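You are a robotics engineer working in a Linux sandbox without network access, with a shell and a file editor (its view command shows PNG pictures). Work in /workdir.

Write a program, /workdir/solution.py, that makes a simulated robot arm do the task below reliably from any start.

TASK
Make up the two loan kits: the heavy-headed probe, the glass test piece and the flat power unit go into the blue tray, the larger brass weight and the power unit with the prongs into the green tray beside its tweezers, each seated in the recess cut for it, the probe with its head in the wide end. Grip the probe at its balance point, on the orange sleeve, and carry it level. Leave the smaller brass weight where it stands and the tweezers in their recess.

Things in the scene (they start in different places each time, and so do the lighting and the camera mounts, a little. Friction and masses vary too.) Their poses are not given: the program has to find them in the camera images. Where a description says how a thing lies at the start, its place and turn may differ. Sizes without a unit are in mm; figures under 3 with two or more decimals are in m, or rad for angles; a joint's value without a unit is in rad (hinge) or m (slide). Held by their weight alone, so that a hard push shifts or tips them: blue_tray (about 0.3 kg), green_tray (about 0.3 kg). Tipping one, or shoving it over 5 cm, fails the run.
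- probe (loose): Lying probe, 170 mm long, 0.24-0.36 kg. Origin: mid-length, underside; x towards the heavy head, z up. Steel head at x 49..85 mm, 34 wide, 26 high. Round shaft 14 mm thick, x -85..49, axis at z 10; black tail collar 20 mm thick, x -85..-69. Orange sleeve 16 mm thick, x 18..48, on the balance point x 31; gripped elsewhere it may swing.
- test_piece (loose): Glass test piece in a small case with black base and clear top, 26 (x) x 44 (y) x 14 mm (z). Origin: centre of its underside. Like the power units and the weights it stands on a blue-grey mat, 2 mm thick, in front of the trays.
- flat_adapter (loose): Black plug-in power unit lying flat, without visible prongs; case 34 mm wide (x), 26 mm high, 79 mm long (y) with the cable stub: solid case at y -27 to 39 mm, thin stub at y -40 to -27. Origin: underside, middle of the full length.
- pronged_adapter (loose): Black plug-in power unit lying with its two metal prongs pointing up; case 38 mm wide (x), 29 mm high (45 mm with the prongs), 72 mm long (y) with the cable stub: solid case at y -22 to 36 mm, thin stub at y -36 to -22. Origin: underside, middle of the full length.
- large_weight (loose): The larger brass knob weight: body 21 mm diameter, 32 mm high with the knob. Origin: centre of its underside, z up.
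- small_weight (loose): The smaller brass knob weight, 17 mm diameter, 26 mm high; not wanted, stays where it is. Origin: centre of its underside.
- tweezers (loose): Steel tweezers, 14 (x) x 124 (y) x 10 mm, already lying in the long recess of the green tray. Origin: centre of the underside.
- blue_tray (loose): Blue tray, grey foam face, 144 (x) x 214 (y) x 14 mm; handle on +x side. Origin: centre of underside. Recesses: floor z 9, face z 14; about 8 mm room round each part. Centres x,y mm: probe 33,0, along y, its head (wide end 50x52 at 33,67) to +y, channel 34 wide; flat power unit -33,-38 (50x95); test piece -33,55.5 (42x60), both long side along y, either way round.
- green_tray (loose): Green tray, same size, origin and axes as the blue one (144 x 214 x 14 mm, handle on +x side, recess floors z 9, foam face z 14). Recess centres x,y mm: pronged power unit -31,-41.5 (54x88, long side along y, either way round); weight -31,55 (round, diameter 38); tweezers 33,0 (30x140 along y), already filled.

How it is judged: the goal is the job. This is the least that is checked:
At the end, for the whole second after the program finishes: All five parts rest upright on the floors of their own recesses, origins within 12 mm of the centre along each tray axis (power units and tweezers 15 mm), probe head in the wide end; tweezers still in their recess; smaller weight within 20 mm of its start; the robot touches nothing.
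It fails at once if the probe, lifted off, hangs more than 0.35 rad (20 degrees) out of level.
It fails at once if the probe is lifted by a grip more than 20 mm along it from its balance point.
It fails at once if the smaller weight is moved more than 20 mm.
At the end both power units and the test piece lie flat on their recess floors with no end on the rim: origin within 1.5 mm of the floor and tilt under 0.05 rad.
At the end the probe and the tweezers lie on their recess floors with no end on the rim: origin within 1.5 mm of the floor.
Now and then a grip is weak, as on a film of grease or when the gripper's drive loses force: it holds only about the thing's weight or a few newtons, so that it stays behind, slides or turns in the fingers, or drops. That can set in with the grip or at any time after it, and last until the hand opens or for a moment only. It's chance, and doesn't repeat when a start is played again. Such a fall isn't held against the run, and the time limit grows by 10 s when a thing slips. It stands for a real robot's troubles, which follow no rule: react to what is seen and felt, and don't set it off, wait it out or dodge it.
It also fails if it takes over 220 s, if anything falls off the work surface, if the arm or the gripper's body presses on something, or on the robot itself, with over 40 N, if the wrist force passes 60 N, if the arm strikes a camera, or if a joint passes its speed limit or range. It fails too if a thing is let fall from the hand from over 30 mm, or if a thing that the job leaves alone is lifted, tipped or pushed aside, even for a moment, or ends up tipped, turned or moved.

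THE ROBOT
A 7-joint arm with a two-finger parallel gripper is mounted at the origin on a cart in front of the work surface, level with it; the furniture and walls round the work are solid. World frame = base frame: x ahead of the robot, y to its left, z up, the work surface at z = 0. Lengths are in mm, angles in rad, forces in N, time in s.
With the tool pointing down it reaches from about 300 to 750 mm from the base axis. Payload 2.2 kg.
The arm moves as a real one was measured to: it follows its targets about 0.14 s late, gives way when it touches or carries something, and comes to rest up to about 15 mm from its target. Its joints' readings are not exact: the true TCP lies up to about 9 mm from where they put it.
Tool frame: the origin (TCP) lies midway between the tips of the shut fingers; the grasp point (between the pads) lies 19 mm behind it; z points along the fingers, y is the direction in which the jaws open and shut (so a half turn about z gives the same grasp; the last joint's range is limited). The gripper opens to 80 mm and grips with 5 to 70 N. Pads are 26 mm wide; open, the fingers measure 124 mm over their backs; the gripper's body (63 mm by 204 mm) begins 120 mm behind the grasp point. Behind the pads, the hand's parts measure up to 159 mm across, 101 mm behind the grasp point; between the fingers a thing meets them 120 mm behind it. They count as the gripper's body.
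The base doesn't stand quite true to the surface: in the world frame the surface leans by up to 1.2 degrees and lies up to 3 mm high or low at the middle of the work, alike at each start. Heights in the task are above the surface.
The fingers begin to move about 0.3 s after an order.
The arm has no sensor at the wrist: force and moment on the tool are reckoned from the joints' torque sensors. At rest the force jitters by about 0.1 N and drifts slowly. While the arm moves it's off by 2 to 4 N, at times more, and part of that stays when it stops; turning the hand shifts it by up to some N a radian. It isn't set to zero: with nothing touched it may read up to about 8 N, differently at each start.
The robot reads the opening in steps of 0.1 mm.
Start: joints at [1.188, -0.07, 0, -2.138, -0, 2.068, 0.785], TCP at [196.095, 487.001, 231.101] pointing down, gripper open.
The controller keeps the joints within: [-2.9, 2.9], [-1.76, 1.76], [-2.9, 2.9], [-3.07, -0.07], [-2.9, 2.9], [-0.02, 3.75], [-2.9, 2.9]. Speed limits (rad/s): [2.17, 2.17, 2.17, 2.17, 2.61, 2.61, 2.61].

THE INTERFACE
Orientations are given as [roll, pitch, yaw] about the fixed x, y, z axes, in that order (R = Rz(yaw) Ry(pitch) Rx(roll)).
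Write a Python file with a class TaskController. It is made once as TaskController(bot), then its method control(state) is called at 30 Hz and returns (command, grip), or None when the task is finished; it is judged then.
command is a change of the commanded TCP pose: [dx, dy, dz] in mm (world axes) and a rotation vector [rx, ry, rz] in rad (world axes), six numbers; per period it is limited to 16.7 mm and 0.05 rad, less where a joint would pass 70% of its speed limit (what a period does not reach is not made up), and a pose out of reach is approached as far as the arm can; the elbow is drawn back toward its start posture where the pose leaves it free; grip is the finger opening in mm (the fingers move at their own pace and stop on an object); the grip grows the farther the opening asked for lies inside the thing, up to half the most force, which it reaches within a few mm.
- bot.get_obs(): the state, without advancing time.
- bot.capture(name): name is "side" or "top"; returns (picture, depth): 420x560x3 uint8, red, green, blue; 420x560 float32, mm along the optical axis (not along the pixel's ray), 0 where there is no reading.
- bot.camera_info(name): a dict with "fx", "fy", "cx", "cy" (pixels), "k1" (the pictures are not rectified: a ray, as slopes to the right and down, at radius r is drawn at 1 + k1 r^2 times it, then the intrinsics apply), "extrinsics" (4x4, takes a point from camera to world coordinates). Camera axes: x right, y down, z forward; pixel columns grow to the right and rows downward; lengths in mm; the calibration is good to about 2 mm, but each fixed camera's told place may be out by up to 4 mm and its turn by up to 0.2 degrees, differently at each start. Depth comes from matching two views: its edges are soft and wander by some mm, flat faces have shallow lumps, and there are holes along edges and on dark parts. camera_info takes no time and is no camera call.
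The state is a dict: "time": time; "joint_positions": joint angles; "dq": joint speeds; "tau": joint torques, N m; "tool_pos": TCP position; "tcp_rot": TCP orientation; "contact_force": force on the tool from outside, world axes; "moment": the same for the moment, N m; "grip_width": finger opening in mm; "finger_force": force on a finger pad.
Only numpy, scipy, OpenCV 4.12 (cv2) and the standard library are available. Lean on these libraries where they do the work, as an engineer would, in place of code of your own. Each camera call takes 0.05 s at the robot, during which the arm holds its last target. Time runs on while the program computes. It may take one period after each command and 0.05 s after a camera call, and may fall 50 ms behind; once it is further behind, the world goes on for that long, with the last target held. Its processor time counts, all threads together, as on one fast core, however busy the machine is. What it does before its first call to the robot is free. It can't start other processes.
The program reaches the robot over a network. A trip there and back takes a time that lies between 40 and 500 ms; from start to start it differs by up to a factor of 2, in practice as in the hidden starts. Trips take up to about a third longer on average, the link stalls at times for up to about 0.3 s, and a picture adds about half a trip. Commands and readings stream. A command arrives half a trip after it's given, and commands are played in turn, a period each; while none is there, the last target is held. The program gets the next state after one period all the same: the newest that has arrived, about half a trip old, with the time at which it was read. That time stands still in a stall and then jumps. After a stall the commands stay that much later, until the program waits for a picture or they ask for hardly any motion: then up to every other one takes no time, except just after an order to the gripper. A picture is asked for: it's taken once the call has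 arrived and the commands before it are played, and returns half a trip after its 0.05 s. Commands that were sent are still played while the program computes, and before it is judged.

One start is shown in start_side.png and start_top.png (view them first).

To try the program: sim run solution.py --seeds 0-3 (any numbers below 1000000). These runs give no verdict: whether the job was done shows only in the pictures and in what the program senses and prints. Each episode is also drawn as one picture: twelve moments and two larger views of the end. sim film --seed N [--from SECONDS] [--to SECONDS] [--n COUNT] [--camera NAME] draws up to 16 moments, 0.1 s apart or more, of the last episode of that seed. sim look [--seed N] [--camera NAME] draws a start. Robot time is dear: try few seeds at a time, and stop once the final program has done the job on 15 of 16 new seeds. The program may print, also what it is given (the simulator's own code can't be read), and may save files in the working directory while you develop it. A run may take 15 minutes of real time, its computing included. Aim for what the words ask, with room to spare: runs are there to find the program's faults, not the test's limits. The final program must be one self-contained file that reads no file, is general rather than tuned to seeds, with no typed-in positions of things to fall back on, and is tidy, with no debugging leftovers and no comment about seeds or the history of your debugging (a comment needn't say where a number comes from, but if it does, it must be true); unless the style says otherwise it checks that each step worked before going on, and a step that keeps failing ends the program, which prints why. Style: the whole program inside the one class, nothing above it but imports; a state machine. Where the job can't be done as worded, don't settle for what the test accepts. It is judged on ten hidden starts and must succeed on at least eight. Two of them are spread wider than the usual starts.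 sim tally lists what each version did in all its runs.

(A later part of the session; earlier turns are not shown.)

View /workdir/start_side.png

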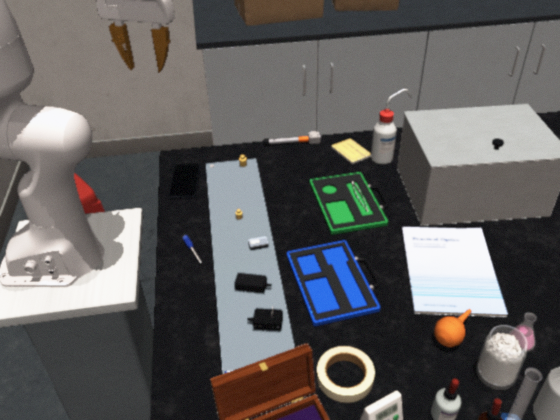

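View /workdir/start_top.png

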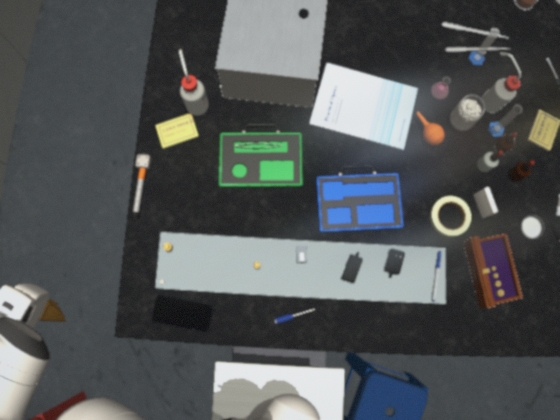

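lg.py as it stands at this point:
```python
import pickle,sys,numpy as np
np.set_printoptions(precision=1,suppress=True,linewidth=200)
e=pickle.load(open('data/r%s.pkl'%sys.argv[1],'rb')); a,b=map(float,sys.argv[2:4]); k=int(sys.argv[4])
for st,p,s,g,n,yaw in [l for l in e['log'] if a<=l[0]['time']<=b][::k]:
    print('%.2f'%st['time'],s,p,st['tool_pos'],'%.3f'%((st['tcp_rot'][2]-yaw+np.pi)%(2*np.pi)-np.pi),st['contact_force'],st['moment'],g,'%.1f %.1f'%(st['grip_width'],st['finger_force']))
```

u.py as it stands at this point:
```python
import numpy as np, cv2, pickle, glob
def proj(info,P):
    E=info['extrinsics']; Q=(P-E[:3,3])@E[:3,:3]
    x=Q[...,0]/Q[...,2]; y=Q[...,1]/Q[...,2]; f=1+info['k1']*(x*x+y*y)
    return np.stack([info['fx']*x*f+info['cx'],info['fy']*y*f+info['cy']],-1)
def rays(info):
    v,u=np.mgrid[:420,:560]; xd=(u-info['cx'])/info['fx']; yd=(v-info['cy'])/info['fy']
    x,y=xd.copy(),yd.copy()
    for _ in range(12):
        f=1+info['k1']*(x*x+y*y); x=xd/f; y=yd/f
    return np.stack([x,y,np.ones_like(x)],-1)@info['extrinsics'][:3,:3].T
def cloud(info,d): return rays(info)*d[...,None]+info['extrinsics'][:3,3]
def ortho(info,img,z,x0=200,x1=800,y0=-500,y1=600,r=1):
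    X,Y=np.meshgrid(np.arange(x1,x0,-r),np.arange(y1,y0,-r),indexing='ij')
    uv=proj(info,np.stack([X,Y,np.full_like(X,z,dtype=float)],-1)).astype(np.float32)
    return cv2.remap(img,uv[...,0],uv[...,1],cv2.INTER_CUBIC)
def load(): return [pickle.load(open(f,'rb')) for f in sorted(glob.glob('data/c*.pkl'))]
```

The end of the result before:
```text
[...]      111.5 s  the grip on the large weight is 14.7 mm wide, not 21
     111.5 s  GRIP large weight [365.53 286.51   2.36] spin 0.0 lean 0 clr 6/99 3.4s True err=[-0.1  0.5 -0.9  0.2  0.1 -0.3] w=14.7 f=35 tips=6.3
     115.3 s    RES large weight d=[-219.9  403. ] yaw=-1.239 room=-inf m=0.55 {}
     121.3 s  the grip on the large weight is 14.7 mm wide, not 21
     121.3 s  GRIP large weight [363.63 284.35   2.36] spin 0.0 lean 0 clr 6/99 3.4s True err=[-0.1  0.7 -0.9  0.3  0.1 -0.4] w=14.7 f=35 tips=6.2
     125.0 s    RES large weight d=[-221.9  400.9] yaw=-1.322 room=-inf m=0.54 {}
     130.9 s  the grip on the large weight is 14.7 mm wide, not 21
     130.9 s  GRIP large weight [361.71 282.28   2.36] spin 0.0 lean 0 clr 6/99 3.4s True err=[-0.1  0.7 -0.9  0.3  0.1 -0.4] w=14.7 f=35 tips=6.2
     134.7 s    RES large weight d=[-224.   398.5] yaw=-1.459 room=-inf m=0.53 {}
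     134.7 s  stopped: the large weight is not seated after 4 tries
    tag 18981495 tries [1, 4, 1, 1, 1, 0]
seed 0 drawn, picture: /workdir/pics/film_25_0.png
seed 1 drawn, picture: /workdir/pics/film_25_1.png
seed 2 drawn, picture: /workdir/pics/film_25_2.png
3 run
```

```bash
cd /workdir; python3 lg.py 18980292 85.5 91.5 4; python3 lg.py 18980143 49.5 55 4; cat > sh.py <<'E'
from u import *
import sys
T=[]
for a in sys.argv[1:]:
    tag,i=a.split(':'); e=pickle.load(open('data/r%s.pkl'%tag,'rb'))
    T.append(np.hstack([ortho(e['info'][c],[s for s in e['shots'] if s[2]==c and s[1]!='calibrate'][int(i)][3],12,300,760,-400,460,0.85) for c in('top','side')]))
cv2.imwrite('a.png',np.vstack(T)[...,::-1])
E
python3 sh.py 18980292:-1 18980143:-1 18981495:-1
```

View /workdir/a.png

View /workdir/pics/film_25_2.png

```text
85.52 carry [ 461.7 -149.8   44.9] [444.4 -35.5  40.7] 0.127 [-3.8  1.4 -4. ] [ 0.2  0.5 -0. ] 21 31.8 35.0
85.65 carry [ 469.  -172.    45.3] [445.4 -56.8  42.5] 0.130 [-3.8  0.1 -3.4] [-0.   0.5  0. ] 21 31.8 35.0
85.79 carry [ 478.5 -193.1   45.6] [446.5 -80.8  43.7] 0.128 [-4.6  1.4 -2.2] [ 0.2  0.7 -0. ] 21 31.8 35.0
85.92 carry [ 490.1 -212.7   45.9] [ 448.1 -102.7   44.4] 0.127 [-4.8  3.4 -3.9] [ 0.5  0.7 -0.1] 21 31.8 35.0
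86.06 carry [ 503.  -230.2   46.2] [ 451.2 -127.8   45.1] 0.120 [-2.7  1.7 -3.3] [ 0.2  0.4 -0.1] 21 31.8 35.0
86.19 carry [ 516.4 -245.4   46.4] [ 456.  -150.5   45.9] 0.111 [-3.   2.9 -3.6] [ 0.5  0.4 -0.1] 21 31.8 35.0
86.33 carry [ 529.2 -257.9   46.6] [ 463.  -172.1   46.7] 0.100 [-2.4  2.1 -3.3] [ 0.3  0.3 -0.1] 21 31.8 35.0
86.46 carry [ 540.1 -267.6   46.8] [ 472.4 -192.5   47.4] 0.086 [-1.2  0.8 -3.6] [ 0.1  0.1 -0. ] 21 31.8 35.0
86.59 carry [ 548.  -274.1   46.9] [ 483.7 -211.5   47.8] 0.070 [-3.1  2.4 -3.2] [ 0.4  0.4 -0.1] 21 31.8 35.0
86.72 carry [ 552.2 -277.4   46.9] [ 495.4 -228.1   48. ] 0.053 [-1.2  2.8 -2.8] [ 0.5  0.1 -0.1] 21 31.8 35.0
86.85 seat [ 552.8 -277.8   45.4] [ 508.3 -243.9   47.9] 0.035 [-3.5  2.3 -3.8] [ 0.4  0.5 -0.1] 21 31.8 35.0
86.98 seat [ 552.8 -277.8   42.5] [ 520.8 -256.6   47.3] 0.023 [-3.   2.  -4.3] [ 0.3  0.4 -0.1] 21 31.8 35.0
87.12 seat [ 552.8 -277.8   39.6] [ 532.  -266.1   46.5] 0.016 [-0.7  1.6 -4.4] [ 0.2 -0.  -0.1] 21 31.8 35.0
87.25 seat [ 552.8 -277.8   36.6] [ 540.4 -272.7   45.4] 0.013 [-2.1  1.3 -3.8] [ 0.2  0.2 -0. ] 21 31.8 35.0
87.39 seat [ 552.8 -277.8   34.9] [ 545.7 -276.2   44.1] 0.012 [-2.6  0.4 -4.9] [0.  0.3 0. ] 21 31.8 35.0
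87.53 seat [ 556.1 -278.7   34.9] [ 547.2 -276.4   42. ] 0.011 [-1.9  0.7 -3.8] [ 0.1  0.2 -0. ] 21 31.8 35.0
87.66 seat [ 557.6 -279.5   34.9] [ 546.6 -275.2   39.4] 0.012 [-1.6  1.5 -3.7] [ 0.2  0.1 -0. ] 21 31.8 35.0
87.79 seat [ 558.7 -280.5   34.9] [ 545.8 -274.1   36.8] 0.011 [-1.7  0.8 -2.7] [ 0.1  0.2 -0. ] 21 31.8 35.0
87.92 seat [ 559.6 -281.4   34.9] [ 545.2 -273.3   34.4] 0.011 [-1.7  0.7 -4. ] [0.  0.1 0. ] 21 31.8 35.0
88.05 seat [ 560.1 -282.    34.9] [ 545.9 -273.5   32.9] 0.010 [-0.7  1.2 -4.1] [ 0.1 -0.  -0. ] 21 31.8 35.0
88.18 seat [ 560.4 -282.1   34.9] [ 548.8 -275.7   32.6] 0.008 [-2.1  3.6 -3.9] [ 0.5  0.2 -0.1] 21 31.8 35.0
88.33 seat [ 560.4 -281.6   34.9] [ 551.2 -278.    32.5] 0.005 [-2.   1.9 -3.5] [ 0.2  0.2 -0.1] 21 31.8 35.0
88.46 seat [ 560.1 -280.3   32. ] [ 552.8 -279.    32.3] 0.003 [-2.4  2.4 -4.6] [ 0.3  0.3 -0.1] 21 31.8 35.0
88.58 seat [ 559.4 -280.    29. ] [ 553.9 -279.4   32.2] 0.003 [-2.6  2.4 -3.7] [ 0.3  0.3 -0.1] 21 31.8 35.0
88.72 seat [ 558.7 -280.    26.1] [ 554.7 -279.6   32.1] 0.002 [-2.3  2.7 -4.2] [ 0.3  0.3 -0.1] 21 31.8 35.0
88.85 seat [ 558.4 -280.    23.4] [ 555.2 -279.4   32.1] 0.002 [-2.2  2.1 -4.8] [ 0.2  0.2 -0. ] 21 31.8 35.0
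88.99 seat [ 558.1 -280.    21.4] [ 555.4 -278.5   31.6] 0.002 [-2.6  2.  -2.3] [ 0.3  0.4 -0. ] 21 31.8 35.0
89.12 seat [ 557.8 -280.2   19.8] [ 555.2 -277.    29.9] 0.002 [-2.1  1.5 -2.9] [ 0.1  0.3 -0. ] 21 31.8 35.0
89.26 seat [ 557.8 -280.7   18.9] [ 554.1 -275.8   26.9] 0.002 [-0.8  1.9  0.8] [ 0.2 -0.   0. ] 21 31.8 35.0
89.39 seat [ 557.8 -280.7   18.9] [ 554.2 -275.7   26.6] 0.001 [-1.1  2.2  0.2] [ 0.2  0.1 -0.1] 21 31.8 35.0
89.53 seat [ 557.8 -280.7   18.9] [ 554.3 -275.7   26.6] -0.001 [-1.6  2.   1. ] [ 0.2  0.3 -0.1] 21 31.8 35.0
89.65 seat [ 557.8 -280.7   18.9] [ 554.4 -275.7   26.6] -0.003 [-1.9  2.4  0.7] [ 0.2  0.3 -0.1] 21 31.8 35.0
89.79 seat [ 557.8 -280.7   18.9] [ 554.6 -275.7   26.6] -0.004 [-2.6  2.8  1.2] [ 0.3  0.5 -0.1] 21 31.8 35.0
89.92 release [ 557.8 -280.7   21.5] [ 554.7 -275.7   26.5] -0.005 [-2.5  2.5  1.4] [ 0.2  0.4 -0.1] 46 31.8 35.0
90.06 release [ 557.8 -280.7   25.6] [ 554.8 -275.7   26.5] -0.005 [-3.   2.8  2.1] [ 0.3  0.6 -0.1] 46 31.8 35.0
90.18 release [ 557.8 -280.7   25.6] [ 554.8 -275.7   26.5] -0.005 [-3.2  3.1  2. ] [ 0.4  0.6 -0.1] 46 31.8 35.0
90.33 release [ 557.8 -280.7   25.6] [ 554.8 -275.7   26.4] -0.005 [-3.3  3.2  2. ] [ 0.4  0.6 -0.1] 46 31.8 35.0
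90.45 release [ 557.8 -280.7   25.6] [ 554.8 -275.6   26.4] -0.004 [-3.2  2.8  1.6] [ 0.3  0.5 -0.1] 46 31.8 35.0
90.58 release [ 557.8 -280.7   25.6] [ 554.8 -275.8   26.4] 0.004 [-3.7  2.4 -0.2] [ 0.2  0.6 -0. ] 46 31.8 35.0
90.72 release [ 557.8 -280.7   25.6] [ 554.8 -275.8   26.3] 0.009 [-4.   2.7 -3.4] [ 0.3  0.5 -0. ] 46 36.7 0.0
90.86 release [ 557.8 -280.7   25.6] [ 554.9 -275.4   26.3] 0.011 [-3.6  2.2 -2.8] [ 0.3  0.5 -0. ] 46 45.2 0.0
90.98 release [ 557.8 -280.7   25.6] [ 555.  -275.3   26.3] 0.012 [-3.8  1.9 -2.2] [ 0.2  0.5 -0. ] 46 46.0 0.0
91.12 release [ 557.8 -280.7   25.6] [ 555.  -275.2   26.2] 0.012 [-3.7  2.3 -2.4] [ 0.3  0.5 -0. ] 46 46.0 0.0
91.26 inspect [ 557.8 -280.7   31.4] [ 554.9 -275.3   26.2] 0.012 [-4.1  1.8 -2.7] [ 0.2  0.5 -0. ] 46 46.0 0.0
91.39 inspect [ 557.8 -280.7   52.4] [ 554.9 -275.3   26.2] 0.012 [-3.9  2.  -2.5] [ 0.2  0.5 -0. ] 46 46.0 0.0
49.50 carry [561.2  88.   41.4] [519.8  14.5  46.2] 0.009 [-7.4 -3.4 -0.1] [-0.   0.2 -0.5] 8 13.7 35.0
49.63 carry [571.  110.   41.1] [532.9  44.2  45.1] 0.010 [-6.1 -1.9 -1.3] [ 0.   0.2 -0.3] 8 13.7 35.0
49.77 carry [579.1 128.   40.7] [545.1  71.6  43.8] 0.010 [-6.2 -1.8 -0.4] [ 0.   0.2 -0.3] 8 13.7 35.0
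49.90 carry [585.1 141.5  40.5] [556.1  96.2  42.8] 0.010 [-7.2 -1.3  0.5] [ 0.   0.1 -0.3] 8 13.7 35.0
50.03 carry [589.  150.2  40.3] [565.4 117.6  42. ] 0.010 [-7.1 -0.7 -1.6] [ 0.1  0.3 -0.3] 8 13.7 35.0
50.17 carry [590.7 154.   40.3] [572.9 135.   41.2] 0.011 [-6.5 -1.4 -1.1] [ 0.1  0.2 -0.3] 8 13.7 35.0
50.30 seat [590.8 154.2  38.1] [578.8 147.3  40.4] 0.011 [-8.  -0.6 -1. ] [ 0.1  0.2 -0.3] 8 13.7 35.0
50.43 seat [590.8 154.2  35.1] [583.  154.   39.5] 0.012 [-6.3 -2.1 -0.2] [ 0.   0.1 -0.4] 8 13.7 35.0
50.57 seat [590.8 154.2  32.2] [585.3 155.7  38.4] 0.012 [-6.2 -2.9  1.7] [-0.1 -0.  -0.4] 8 13.7 35.0
50.70 seat [590.8 154.2  29.3] [585.4 154.3  36.1] 0.011 [-6.8 -2.3  0.2] [-0.   0.1 -0.3] 8 13.7 35.0
50.83 seat [590.8 154.2  26.3] [584.6 152.7  33.4] 0.010 [-5.5 -1.2 -0.5] [ 0.   0.1 -0.2] 8 13.7 35.0
50.97 seat [594.5 155.5  26.3] [583.7 151.8  30.6] 0.011 [-5.7 -0.6  0.4] [ 0.   0.1 -0.2] 8 13.7 35.0
51.10 seat [596.6 156.3  26.3] [583.4 151.4  27.9] 0.011 [-5.2 -0.6 -1.4] [ 0.1  0.2 -0.2] 8 13.7 35.0
51.23 seat [597.2 156.7  26.3] [584.5 151.4  26. ] 0.011 [-7.3 -1.6 -0.6] [ 0.   0.3 -0.3] 8 13.7 35.0
51.37 seat [597.2 156.7  26.3] [587.7 152.2  25.9] 0.009 [-7.4 -1.4 -1.7] [ 0.1  0.3 -0.3] 8 13.7 35.0
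51.50 seat [597.2 156.7  26.3] [590.1 152.8  25.7] 0.008 [-7.2 -1.8 -1.7] [ 0.1  0.3 -0.3] 8 13.7 35.0
51.63 seat [596.4 156.9  23.3] [591.1 152.8  25.4] 0.009 [-6.8 -1.8 -1.5] [ 0.1  0.3 -0.3] 8 13.7 35.0
51.77 seat [596.2 157.5  20.4] [591.3 152.3  25.3] 0.008 [-6.9 -1.2 -1.3] [ 0.1  0.2 -0.3] 8 13.7 35.0
51.90 seat [596.2 158.3  17.5] [591.1 151.8  24.7] 0.007 [-6.6 -1.  -1. ] [ 0.1  0.2 -0.2] 8 13.7 35.0
52.03 seat [596.2 158.7  14.8] [590.9 152.1  22.7] 0.005 [-6.2 -1.6 -1.5] [ 0.1  0.3 -0.3] 8 13.7 35.0
52.17 seat [596.2 158.7  12.7] [591.1 152.8  21.4] 0.003 [-6.6 -1.9  1.7] [-0.1  0.3 -0.3] 8 13.7 35.0
52.30 seat [595.8 158.7  11.2] [591.7 153.3  21.3] 0.001 [-7.  -3.4  3.6] [-0.2  0.4 -0.4] 8 13.7 35.0
52.43 seat [595.4 158.7  10.3] [592.1 153.6  21.2] -0.001 [-7.4 -2.6  4.7] [-0.1  0.5 -0.3] 8 13.7 35.0
52.57 seat [595.4 158.7  10.3] [592.3 153.7  21.2] -0.002 [-7.5 -2.8  5.9] [-0.2  0.5 -0.3] 8 13.7 35.0
52.70 seat [595.4 158.7  10.3] [592.4 153.8  21.2] -0.004 [-7.9 -2.5  6.3] [-0.2  0.5 -0.3] 8 13.7 35.0
52.83 seat [595.4 158.7  10.3] [592.5 153.8  21.1] -0.005 [-8.  -2.7  6.2] [-0.2  0.6 -0.3] 8 13.7 35.0
52.97 seat [595.4 158.7  10.3] [592.5 153.9  21.1] -0.006 [-8.3 -2.4  7.1] [-0.2  0.6 -0.3] 8 13.7 35.0
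53.10 release [595.4 158.7  14.1] [592.6 153.9  21.1] -0.007 [-8.3 -2.4  7.4] [-0.2  0.6 -0.3] 33 13.7 35.0
53.23 release [595.4 158.7  20.1] [592.6 153.9  21.1] -0.008 [-8.2 -1.9  7.6] [-0.2  0.6 -0.3] 33 13.7 35.0
53.37 release [595.4 158.7  20.1] [592.8 154.   21.2] -0.008 [-8.5 -2.1  5.7] [-0.2  0.5 -0.3] 33 13.7 35.0
53.50 release [595.4 158.7  20.1] [593.  154.5  21.4] -0.007 [-7.7 -1.6  1.6] [-0.1  0.2 -0.3] 33 13.7 35.0
53.63 release [595.4 158.7  20.1] [592.9 154.8  21.4] -0.006 [-7.7 -1.6 -0.1] [ 0.   0.2 -0.3] 33 20.8 0.1
53.77 release [595.4 158.7  20.1] [592.5 155.2  20.9] -0.005 [-8.  -2.4  0.4] [ 0.   0.2 -0.4] 33 31.5 0.0
53.90 release [595.4 158.7  20.1] [592.2 155.3  20.3] -0.005 [-7.7 -3.   0.6] [-0.   0.2 -0.4] 33 32.9 0.0
54.03 release [595.4 158.7  20.1] [592.2 155.2  20.2] -0.005 [-7.7 -2.7  0.2] [ 0.   0.2 -0.4] 33 33.0 0.0
54.17 release [595.4 158.7  20.1] [592.2 155.1  20.2] -0.006 [-7.8 -2.5 -0. ] [ 0.   0.2 -0.4] 33 33.0 0.0
54.30 inspect [595.4 158.7  20.9] [592.2 155.1  20.1] -0.007 [-7.9 -2.3 -0.2] [ 0.   0.2 -0.4] 33 33.0 0.0
54.43 inspect [595.4 158.7  36.8] [592.1 155.1  20.1] -0.007 [-7.9 -2.5 -0.1] [ 0.   0.2 -0.4] 33 33.0 0.0
54.57 inspect [595.4 158.7  60.7] [592.1 155.1  20.1] -0.007 [-8.2 -2.5 -0.3] [ 0.   0.3 -0.4] 33 33.0 0.0
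54.70 inspect [595.4 158.7  71.9] [593.5 155.5  21.6] -0.007 [-6.  -1.9 -2.5] [ 0.1  0.3 -0.3] 33 33.0 0.0
54.83 inspect [590.6 162.7  73.8] [596.5 156.1  31.9] -0.007 [-6.6 -2.3 -1.5] [ 0.1  0.2 -0.3] 33 33.0 0.0
54.97 inspect [576.3 174.4  79.5] [599.4 156.6  51.8] -0.008 [-5.6 -1.  -1.5] [ 0.1  0.3 -0.2] 33 33.0 0.0
```

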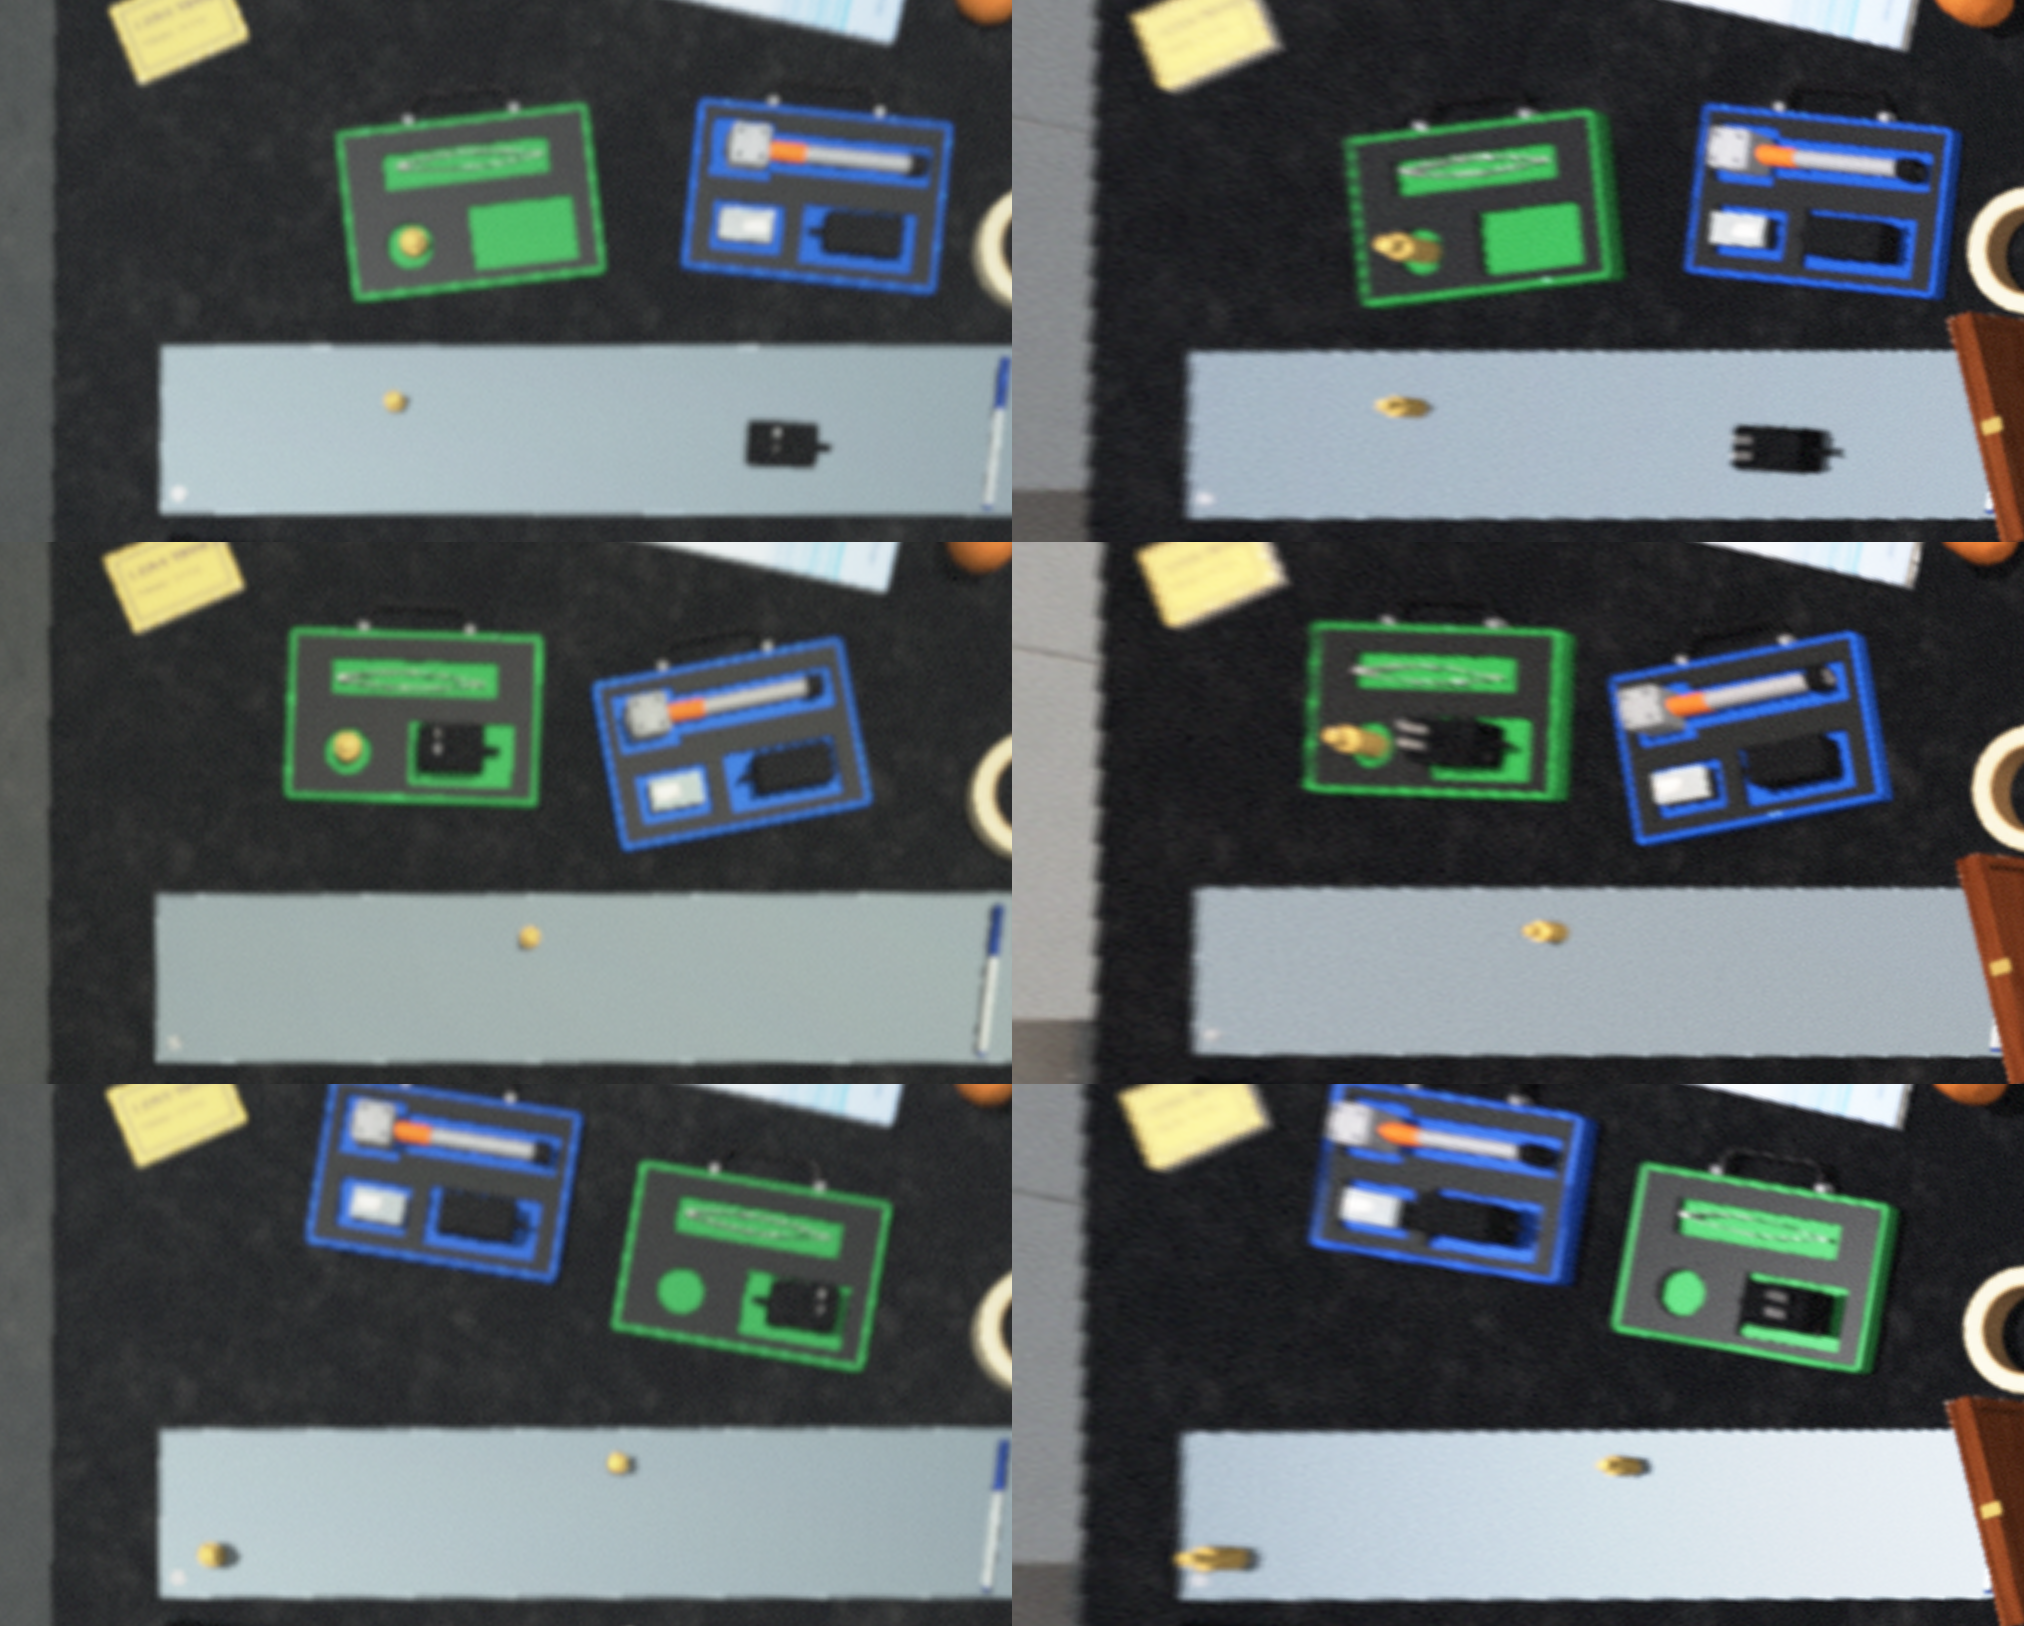

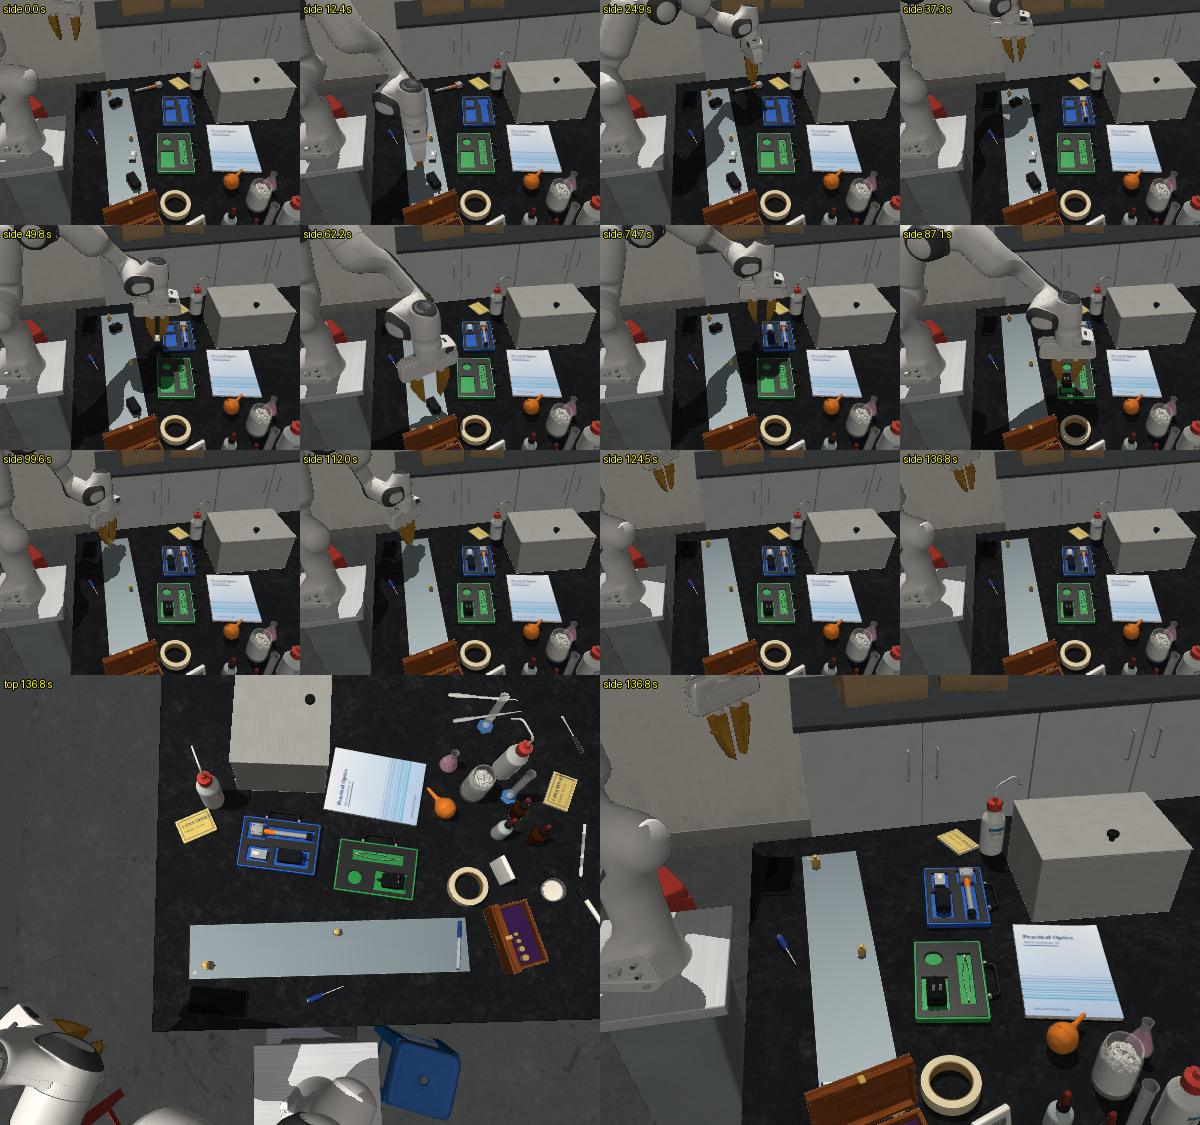

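```bash
cd /workdir; python3 lg.py 18980143 46 49.6 2 | cut -c1-140; python3 lg.py 18981495 101 102 1| cut -c1-140; cat > w.py <<'E'
import pickle,sys,glob,itertools
for f in sys.argv[1:]:
    e=pickle.load(open('data/r%s.pkl'%f,'rb'))
    for k,g in itertools.groupby(e['log'],lambda l:(l[4],l[2] in('lift','carry','seat'))):
        g=list(g)
        if k[1]: print(f,k[0],'t=%.1f'%g[0][0]['time'],' '.join('%.1f/%.0f'%(l[0]['grip_width'],l[0]['finger_force']) for l in g[::15]))
E
python3 w.py 18980292 18980143 18981495;  sim film --seed 1 --from 46 --to 54 --n 8 --camera side
```

```text
46.00 grip [ 388.7 -298.    16.5] [ 387.  -290.5   18.3] -0.003 [-7.3 -3.1 -0.8] [-0.   0.3 -0.4] 8 45.0 0.0
46.07 grip [ 388.7 -298.    16.5] [ 387.  -290.6   18.3] -0.002 [-7.6 -2.9 -1.1] [-0.   0.3 -0.4] 8 43.3 0.0
46.13 grip [ 388.7 -298.    16.5] [ 386.9 -290.6   18.2] -0.002 [-7.6 -2.6 -1.2] [ 0.   0.3 -0.4] 8 38.1 0.0
46.20 grip [ 388.7 -298.    16.5] [ 386.9 -290.6   18.2] -0.001 [-7.7 -3.2 -1.4] [-0.   0.4 -0.4] 8 31.7 0.0
46.27 grip [ 388.7 -298.    16.5] [ 386.9 -290.6   18.1] -0.000 [-7.8 -3.2 -0.8] [-0.   0.3 -0.4] 8 25.1 0.0
46.33 grip [ 388.7 -298.    16.5] [ 386.9 -290.7   18.1] 0.000 [-7.9 -3.1 -0. ] [-0.1  0.3 -0.4] 8 18.6 6.9
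46.40 grip [ 388.7 -298.    16.5] [ 386.9 -290.7   18.1] 0.001 [-7.7 -3.   1.2] [ 0.1  0.4 -0.4] 8 17.2 35.0
46.47 grip [ 388.7 -298.    16.5] [ 386.9 -290.8   18.1] 0.002 [-7.8 -2.5  1.6] [ 0.1  0.4 -0.4] 8 17.2 35.0
46.53 grip [ 388.7 -298.    16.5] [ 387.  -290.8   18.1] 0.002 [-7.6 -3.   1.3] [ 0.1  0.4 -0.4] 8 17.2 35.0
46.60 lift [ 388.7 -298.    17.6] [ 387.  -290.8   18.1] 0.003 [-8.  -3.2  1.3] [ 0.1  0.4 -0.5] 8 17.2 35.0
46.67 lift [ 388.7 -298.    20.7] [ 387.  -290.9   18.1] 0.004 [-7.9 -3.1  1.3] [ 0.1  0.4 -0.5] 8 17.2 35.0
46.73 lift [ 388.7 -298.    25.3] [ 387.  -290.9   18.1] 0.004 [-7.6 -2.9  1.5] [ 0.1  0.4 -0.4] 8 17.2 35.0
46.80 lift [ 388.7 -298.    31. ] [ 387.1 -290.9   18.1] 0.005 [-7.2 -2.9  1.7] [ 0.1  0.4 -0.4] 8 17.2 35.0
46.87 lift [ 388.7 -298.    36.8] [ 387.1 -291.    18.1] 0.006 [-6.8 -2.6  0.8] [ 0.1  0.3 -0.4] 8 17.2 35.0
46.93 lift [ 388.7 -298.    42. ] [ 387.2 -291.1   18.2] 0.007 [-6.7 -2.6 -1. ] [-0.   0.2 -0.4] 8 17.2 35.0
47.00 lift [ 388.7 -298.    46. ] [ 387.3 -291.6   18.4] 0.009 [-7.5 -2.7 -0.7] [ 0.   0.3 -0.4] 8 17.2 35.0
47.07 lift [ 388.7 -298.    48.1] [ 388.  -292.6   19.1] 0.011 [-7.4 -2.1 -1.2] [-0.   0.3 -0.3] 8 17.2 35.0
47.13 lift [ 388.7 -298.    48.4] [ 388.6 -293.5   20.6] 0.012 [-6.9 -1.9 -1. ] [-0.   0.2 -0.3] 8 17.2 35.0
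47.20 lift [ 388.7 -298.    48.4] [ 389.4 -294.2   23.4] 0.013 [-6.3 -2.5 -3.4] [ 0.   0.4 -0.3] 8 17.2 35.0
47.27 lift [ 388.7 -298.    48.4] [ 390.3 -294.8   27.4] 0.013 [-6.8 -1.8 -2.3] [ 0.   0.3 -0.3] 8 17.2 35.0
47.33 lift [ 388.7 -298.    48.4] [ 391.1 -295.2   31.9] 0.012 [-7.7 -1.9 -1.7] [ 0.   0.3 -0.3] 8 17.2 35.0
47.40 lift [ 388.7 -298.    48.4] [ 391.8 -295.5   35.9] 0.012 [-6.8 -2.8 -0.8] [-0.   0.2 -0.4] 8 17.2 35.0
47.47 carry [ 389.  -297.4   48.4] [ 392.1 -295.6   38.8] 0.012 [-7.1 -2.2  0.1] [-0.   0.2 -0.4] 8 17.2 35.0
47.53 carry [ 389.9 -295.5   48.3] [ 392.3 -295.7   40.4] 0.012 [-6.7 -2.9 -0.5] [-0.   0.2 -0.4] 8 17.2 35.0
47.60 carry [ 391.3 -292.3   48.3] [ 392.3 -295.8   41. ] 0.012 [-5.9 -3.1 -0.6] [-0.   0.2 -0.4] 8 17.2 35.0
47.67 carry [ 393.2 -288.    48.2] [ 392.2 -295.7   40.9] 0.012 [-5.9 -3.2 -1.1] [-0.   0.3 -0.4] 8 17.2 35.0
47.73 carry [ 395.7 -282.4   48.1] [ 392.2 -295.7   40.9] 0.012 [-5.6 -2.8 -0.7] [-0.   0.2 -0.3] 8 17.2 35.0
47.80 carry [ 398.7 -275.6   48. ] [ 392.4 -295.3   40.9] 0.011 [-5.7 -2.8 -0.9] [-0.   0.2 -0.3] 8 17.2 35.0
47.87 carry [ 402.3 -267.7   47.8] [ 393.1 -294.2   40.8] 0.011 [-6.2 -2.3 -0.3] [-0.1  0.2 -0.3] 8 17.2 35.0
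47.93 carry [ 406.3 -258.7   47.7] [ 394.5 -292.2   40.8] 0.011 [-5.3 -2.1 -0.4] [-0.1  0.2 -0.3] 8 17.2 35.0
48.00 carry [ 410.8 -248.7   47.5] [ 396.6 -289.2   40.7] 0.010 [-6.2 -2.5 -0.3] [-0.1  0.2 -0.3] 8 17.2 35.0
48.07 carry [ 415.7 -237.6   47.3] [ 399.4 -285.2   40.6] 0.010 [-5.4 -2.2 -0.8] [-0.   0.2 -0.3] 8 17.2 35.0
48.13 carry [ 421.  -225.7   47.1] [ 402.7 -280.1   40.5] 0.009 [-6.5 -3.7 -0.9] [-0.1  0.2 -0.4] 8 17.2 35.0
48.20 carry [ 426.8 -212.9   46.9] [ 406.2 -273.8   40.1] 0.008 [-4.9 -2.5 -2.6] [-0.   0.3 -0.3] 8 17.2 35.0
48.27 carry [ 432.9 -199.3   46.6] [ 410.1 -266.    39.5] 0.007 [-6.8 -2.9 -0.3] [-0.1  0.2 -0.3] 8 17.2 35.0
48.33 carry [ 439.2 -185.    46.3] [ 414.5 -256.5   38.9] 0.007 [-6.8 -3.  -0.6] [-0.1  0.2 -0.3] 8 17.2 35.0
48.40 carry [ 445.9 -170.    46.1] [ 419.4 -245.5   38.5] 0.007 [-6.1 -1.5 -1.4] [-0.1  0.3 -0.2] 8 17.2 35.0
48.47 carry [ 452.8 -154.5   45.8] [ 424.8 -233.2   38.3] 0.007 [-6.6 -3.7 -0.9] [-0.1  0.2 -0.4] 8 17.3 10.8
48.53 carry [ 460.  -138.5   45.5] [ 430.6 -219.8   38.2] 0.007 [-6.6 -2.8 -0.7] [-0.1  0.2 -0.3] 8 18.5 4.7
48.60 carry [ 467.3 -122.2   45.2] [ 436.7 -205.7   38.2] 0.007 [-7.4 -1.  -1.6] [-0.   0.3 -0.2] 8 13.8 35.1
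48.67 carry [ 474.7 -105.6   44.9] [ 443.  -190.8   38.2] 0.008 [-5.5 -3.1 -2.6] [-0.   0.3 -0.3] 8 13.7 35.0
48.73 carry [482.2 -88.8  44.6] [ 449.3 -175.4   38.3] 0.008 [-8.3 -3.1 -1.7] [-0.1  0.3 -0.4] 8 13.7 35.0
48.80 carry [489.8 -71.9  44.3] [ 455.3 -159.3   38.3] 0.008 [-4.3 -4.3 -1.2] [-0.1  0.2 -0.4] 8 13.7 35.0
48.87 carry [497.3 -55.   44. ] [ 460.8 -142.7   38.4] 0.008 [-6.1 -2.4 -0.4] [-0.1  0.1 -0.3] 8 13.7 35.0
48.93 carry [504.8 -38.2  43.7] [ 465.8 -125.7   38.5] 0.008 [-6.6 -4.2 -0.8] [-0.1  0.2 -0.5] 8 13.7 35.0
49.00 carry [512.2 -21.6  43.4] [ 470.9 -108.6   39. ] 0.008 [-6.3 -2.8  0.2] [-0.1  0.1 -0.4] 8 13.7 35.0
49.07 carry [519.5  -5.3  43.1] [476.6 -91.7  40.3] 0.009 [-8.  -2.  -0.4] [-0.   0.2 -0.3] 8 13.7 35.0
49.13 carry [526.7  10.7  42.8] [482.9 -74.9  42.2] 0.009 [-7.5 -3.3  0.2] [-0.1  0.2 -0.4] 8 13.7 35.0
49.20 carry [533.6  26.2  42.6] [489.6 -58.2  44.1] 0.009 [-5.8 -2.5 -0.8] [-0.   0.2 -0.3] 8 13.7 35.0
49.27 carry [540.3  41.1  42.3] [496.2 -41.6  45.5] 0.009 [-7.8 -2.4 -1.7] [ 0.   0.3 -0.4] 8 13.7 35.0
49.33 carry [546.7  55.5  42. ] [502.9 -25.2  46.3] 0.009 [-6.1 -3.4  0.1] [-0.   0.2 -0.4] 8 13.7 35.0
49.40 carry [552.7  69.1  41.8] [509.6  -9.1  46.6] 0.009 [-6.1 -3.5 -1.2] [-0.   0.3 -0.4] 8 13.7 35.0
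49.47 carry [558.5  81.9  41.6] [516.4   6.7  46.4] 0.009 [-6.  -2.2 -1.2] [ 0.   0.3 -0.3] 8 13.7 35.0
49.53 carry [563.8  93.8  41.3] [523.1  22.1  46. ] 0.009 [-5.  -2.3 -0.8] [ 0.   0.2 -0.3] 8 13.7 35.0
49.60 carry [568.7 104.9  41.1] [529.7  37.   45.4] 0.010 [-7.5 -1.7  0. ] [ 0.   0.2 -0.3] 8 13.7 35.0
101.01 grip [369.3 281.7   6.6] [369.2 281.4   8.8] 0.008 [-0.7  2.  -2.1] [-0.2 -0.   0.2] 8 33.0 0.0
101.04 grip [369.3 281.7   6.6] [369.2 281.4   8.8] 0.008 [-0.6  2.  -2. ] [-0.2  0.   0.2] 8 33.0 0.0
101.08 grip [369.3 281.7   6.6] [369.2 281.4   8.8] 0.008 [-0.8  2.  -2.1] [-0.2  0.   0.2] 8 33.0 0.0
101.11 grip [369.3 281.7   6.6] [369.2 281.4   8.8] 0.008 [-0.8  2.1 -2.1] [-0.2  0.   0.2] 8 33.0 0.0
101.14 grip [369.3 281.7   6.6] [369.2 281.4   8.8] 0.008 [-0.9  2.  -2. ] [-0.2 -0.   0.2] 8 33.0 0.0
101.17 grip [369.3 281.7   6.6] [369.2 281.4   8.8] 0.008 [-0.9  2.1 -2. ] [-0.2 -0.   0.2] 8 33.0 0.0
101.21 grip [369.3 281.7   6.6] [369.2 281.4   8.8] 0.008 [-0.9  2.1 -2. ] [-0.2 -0.   0.2] 8 33.0 0.0
101.24 grip [369.3 281.7   6.6] [369.2 281.4   8.8] 0.008 [-1.   2.1 -2. ] [-0.2 -0.   0.2] 8 33.0 0.0
101.28 grip [369.3 281.7   6.6] [369.2 281.4   8.8] 0.008 [-0.9  2.1 -2.2] [-0.2  0.   0.2] 8 32.3 0.0
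101.31 grip [369.3 281.7   6.6] [369.2 281.4   8.8] 0.008 [-0.9  2.1 -2.2] [-0.2  0.   0.2] 8 30.2 0.0
101.34 grip [369.3 281.7   6.6] [369.2 281.4   8.7] 0.008 [-0.7  2.1 -2.2] [-0.2  0.   0.2] 8 27.6 0.0
101.38 grip [369.3 281.7   6.6] [369.3 281.4   8.8] 0.008 [-0.3  2.2 -2.4] [-0.1 -0.   0.1] 8 24.5 0.3
101.41 grip [369.3 281.7   6.6] [369.3 281.4   8.8] 0.008 [-0.2  2.4 -2.6] [-0.2  0.1  0.2] 8 21.3 0.0
101.44 grip [369.3 281.7   6.6] [369.3 281.4   8.8] 0.008 [-0.4  2.1 -2.5] [-0.2  0.1  0.2] 8 18.2 7.8
101.47 grip [369.3 281.7   6.6] [369.3 281.4   8.8] 0.008 [-0.4  2.  -2.4] [-0.2  0.   0.1] 8 15.3 35.3
101.51 grip [369.3 281.7   6.6] [369.3 281.4   8.8] 0.008 [-0.4  2.  -2.4] [-0.2  0.   0.1] 8 14.7 35.0
101.54 grip [369.3 281.7   6.6] [369.3 281.4   8.8] 0.008 [-0.5  2.  -2.4] [-0.2  0.   0.1] 8 14.7 35.0
101.58 grip [369.3 281.7   6.6] [369.3 281.4   8.8] 0.008 [-0.4  2.1 -2.4] [-0.2  0.   0.1] 8 14.7 35.0
101.61 grip [369.3 281.7   6.6] [369.3 281.4   8.8] 0.008 [-0.4  2.1 -2.3] [-0.2  0.   0.1] 8 14.7 35.0
101.64 grip [369.3 281.7   6.6] [369.3 281.4   8.8] 0.008 [-0.4  2.  -2.3] [-0.2  0.   0.1] 8 14.7 35.0
101.67 grip [369.3 281.7   6.6] [369.3 281.4   8.8] 0.008 [-0.5  2.1 -2.3] [-0.2  0.   0.1] 8 14.7 35.0
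101.71 release [369.3 281.7   6.6] [369.3 281.4   8.8] 0.008 [-0.5  2.  -2.1] [-0.2  0.   0.1] 33 14.7 35.0
101.74 release [369.3 281.7   6.8] [369.3 281.4   8.8] 0.008 [-0.4  2.  -2. ] [-0.2  0.   0.1] 33 14.7 35.0
101.78 release [369.3 281.7   7. ] [369.3 281.4   8.8] 0.008 [-0.4  2.  -2. ] [-0.2  0.   0.1] 33 14.7 35.0
101.81 release [369.3 281.7   7.3] [369.3 281.4   8.8] 0.008 [-0.4  2.1 -1.9] [-0.2  0.   0.1] 33 14.7 35.0
101.84 release [369.3 281.7   7.5] [369.3 281.4   8.8] 0.008 [-0.4  2.  -1.8] [-0.2  0.   0.1] 33 14.7 35.0
101.88 release [369.3 281.7   7.7] [369.3 281.4   8.8] 0.008 [-0.4  2.  -2.1] [-0.2  0.   0.1] 33 14.7 35.0
101.91 release [369.3 281.7   7.8] [369.3 281.4   8.8] 0.008 [-0.3  2.  -2.1] [-0.2  0.   0.1] 33 14.7 35.0
101.94 release [369.3 281.7   7.8] [369.3 281.4   8.8] 0.008 [-0.3  2.1 -2.1] [-0.2  0.   0.1] 33 14.7 35.0
101.97 release [369.3 281.7   7.8] [369.3 281.4   8.8] 0.008 [-0.4  2.  -2.1] [-0.2  0.   0.1] 33 14.7 35.0
18980292 probe t=26.8 12.9/35 12.9/35 12.9/35 12.9/35 12.9/35 12.9/35 12.9/35 12.9/35 12.9/35 12.9/35 12.9/35 12.9/35 12.9/35
18980292 large weight t=46.8 17.1/35 17.1/35 17.1/35 17.1/35 17.1/35 17.1/35 17.1/35 17.1/35 17.1/35 17.1/35 17.1/35
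18980292 test piece t=62.4 23.5/35 23.5/35 23.5/35 23.5/35 23.5/35 23.5/35 23.5/35 23.5/35 23.5/35 23.5/35 23.5/35 23.5/35 23.5/35 23.5/35 23.5/35
18980292 flat power unit t=83.1 31.8/35 31.8/35 31.8/35 31.8/35 31.8/35 31.8/35 31.8/35 31.8/35 31.8/35 31.8/35 31.8/35 31.8/35 31.8/35 31.8/35
18980143 probe t=26.8 12.8/35 12.8/35 12.8/35 12.8/35 12.8/35 12.8/35 12.8/35 12.8/35 12.8/35 12.8/35 12.8/35 12.8/35 12.8/35
18980143 large weight t=46.6 17.2/35 17.2/35 17.2/35 17.2/35 16.8/16 13.7/35 13.7/35 13.7/35 13.7/35 13.7/35 13.7/35 13.7/35 13.7/35
18980143 test piece t=64.1 21.6/35 21.6/35 21.6/35 21.6/35 21.6/35 21.6/35 21.6/35 21.6/35 21.6/35 21.6/35
18980143 flat power unit t=79.8 31.3/35 31.3/35 31.3/35 31.3/35 31.3/35 31.3/35 31.3/35 31.3/35 31.3/35 31.3/35 31.3/35 31.3/35 31.3/35 31.3/35 31.3/35 31.3/35 31.3/35 31.3/35
18980143 pronged power unit t=100.9 35.6/35 35.6/35 35.6/35 35.6/35 35.6/35 35.6/35 35.6/35 35.6/35 35.6/35 35.6/35 35.6/35
18981495 probe t=28.1 11.6/35 11.6/35 11.6/35 11.6/35 11.6/35 11.6/35 11.6/35 11.6/35 11.6/35 11.6/35 11.6/35 11.6/35
18981495 test piece t=47.2 21.6/35 21.5/35 21.5/35 21.5/35 21.5/35 21.5/35 21.5/35 21.5/35 21.5/35 21.5/35 21.5/35 21.6/35
18981495 flat power unit t=66.0 31.4/35 31.4/35 31.4/35 31.4/35 31.4/35 31.4/35 31.4/35 31.4/35 31.4/35 31.4/35 31.4/35 31.4/35 31.4/35
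18981495 pronged power unit t=83.2 35.6/35 35.6/35 35.6/35 35.6/35 35.6/35 35.6/35 35.6/35 35.6/35 35.6/35 35.6/35 35.6/35 35.6/35 35.6/35
picture: /workdir/pics/part_1_1.png
```

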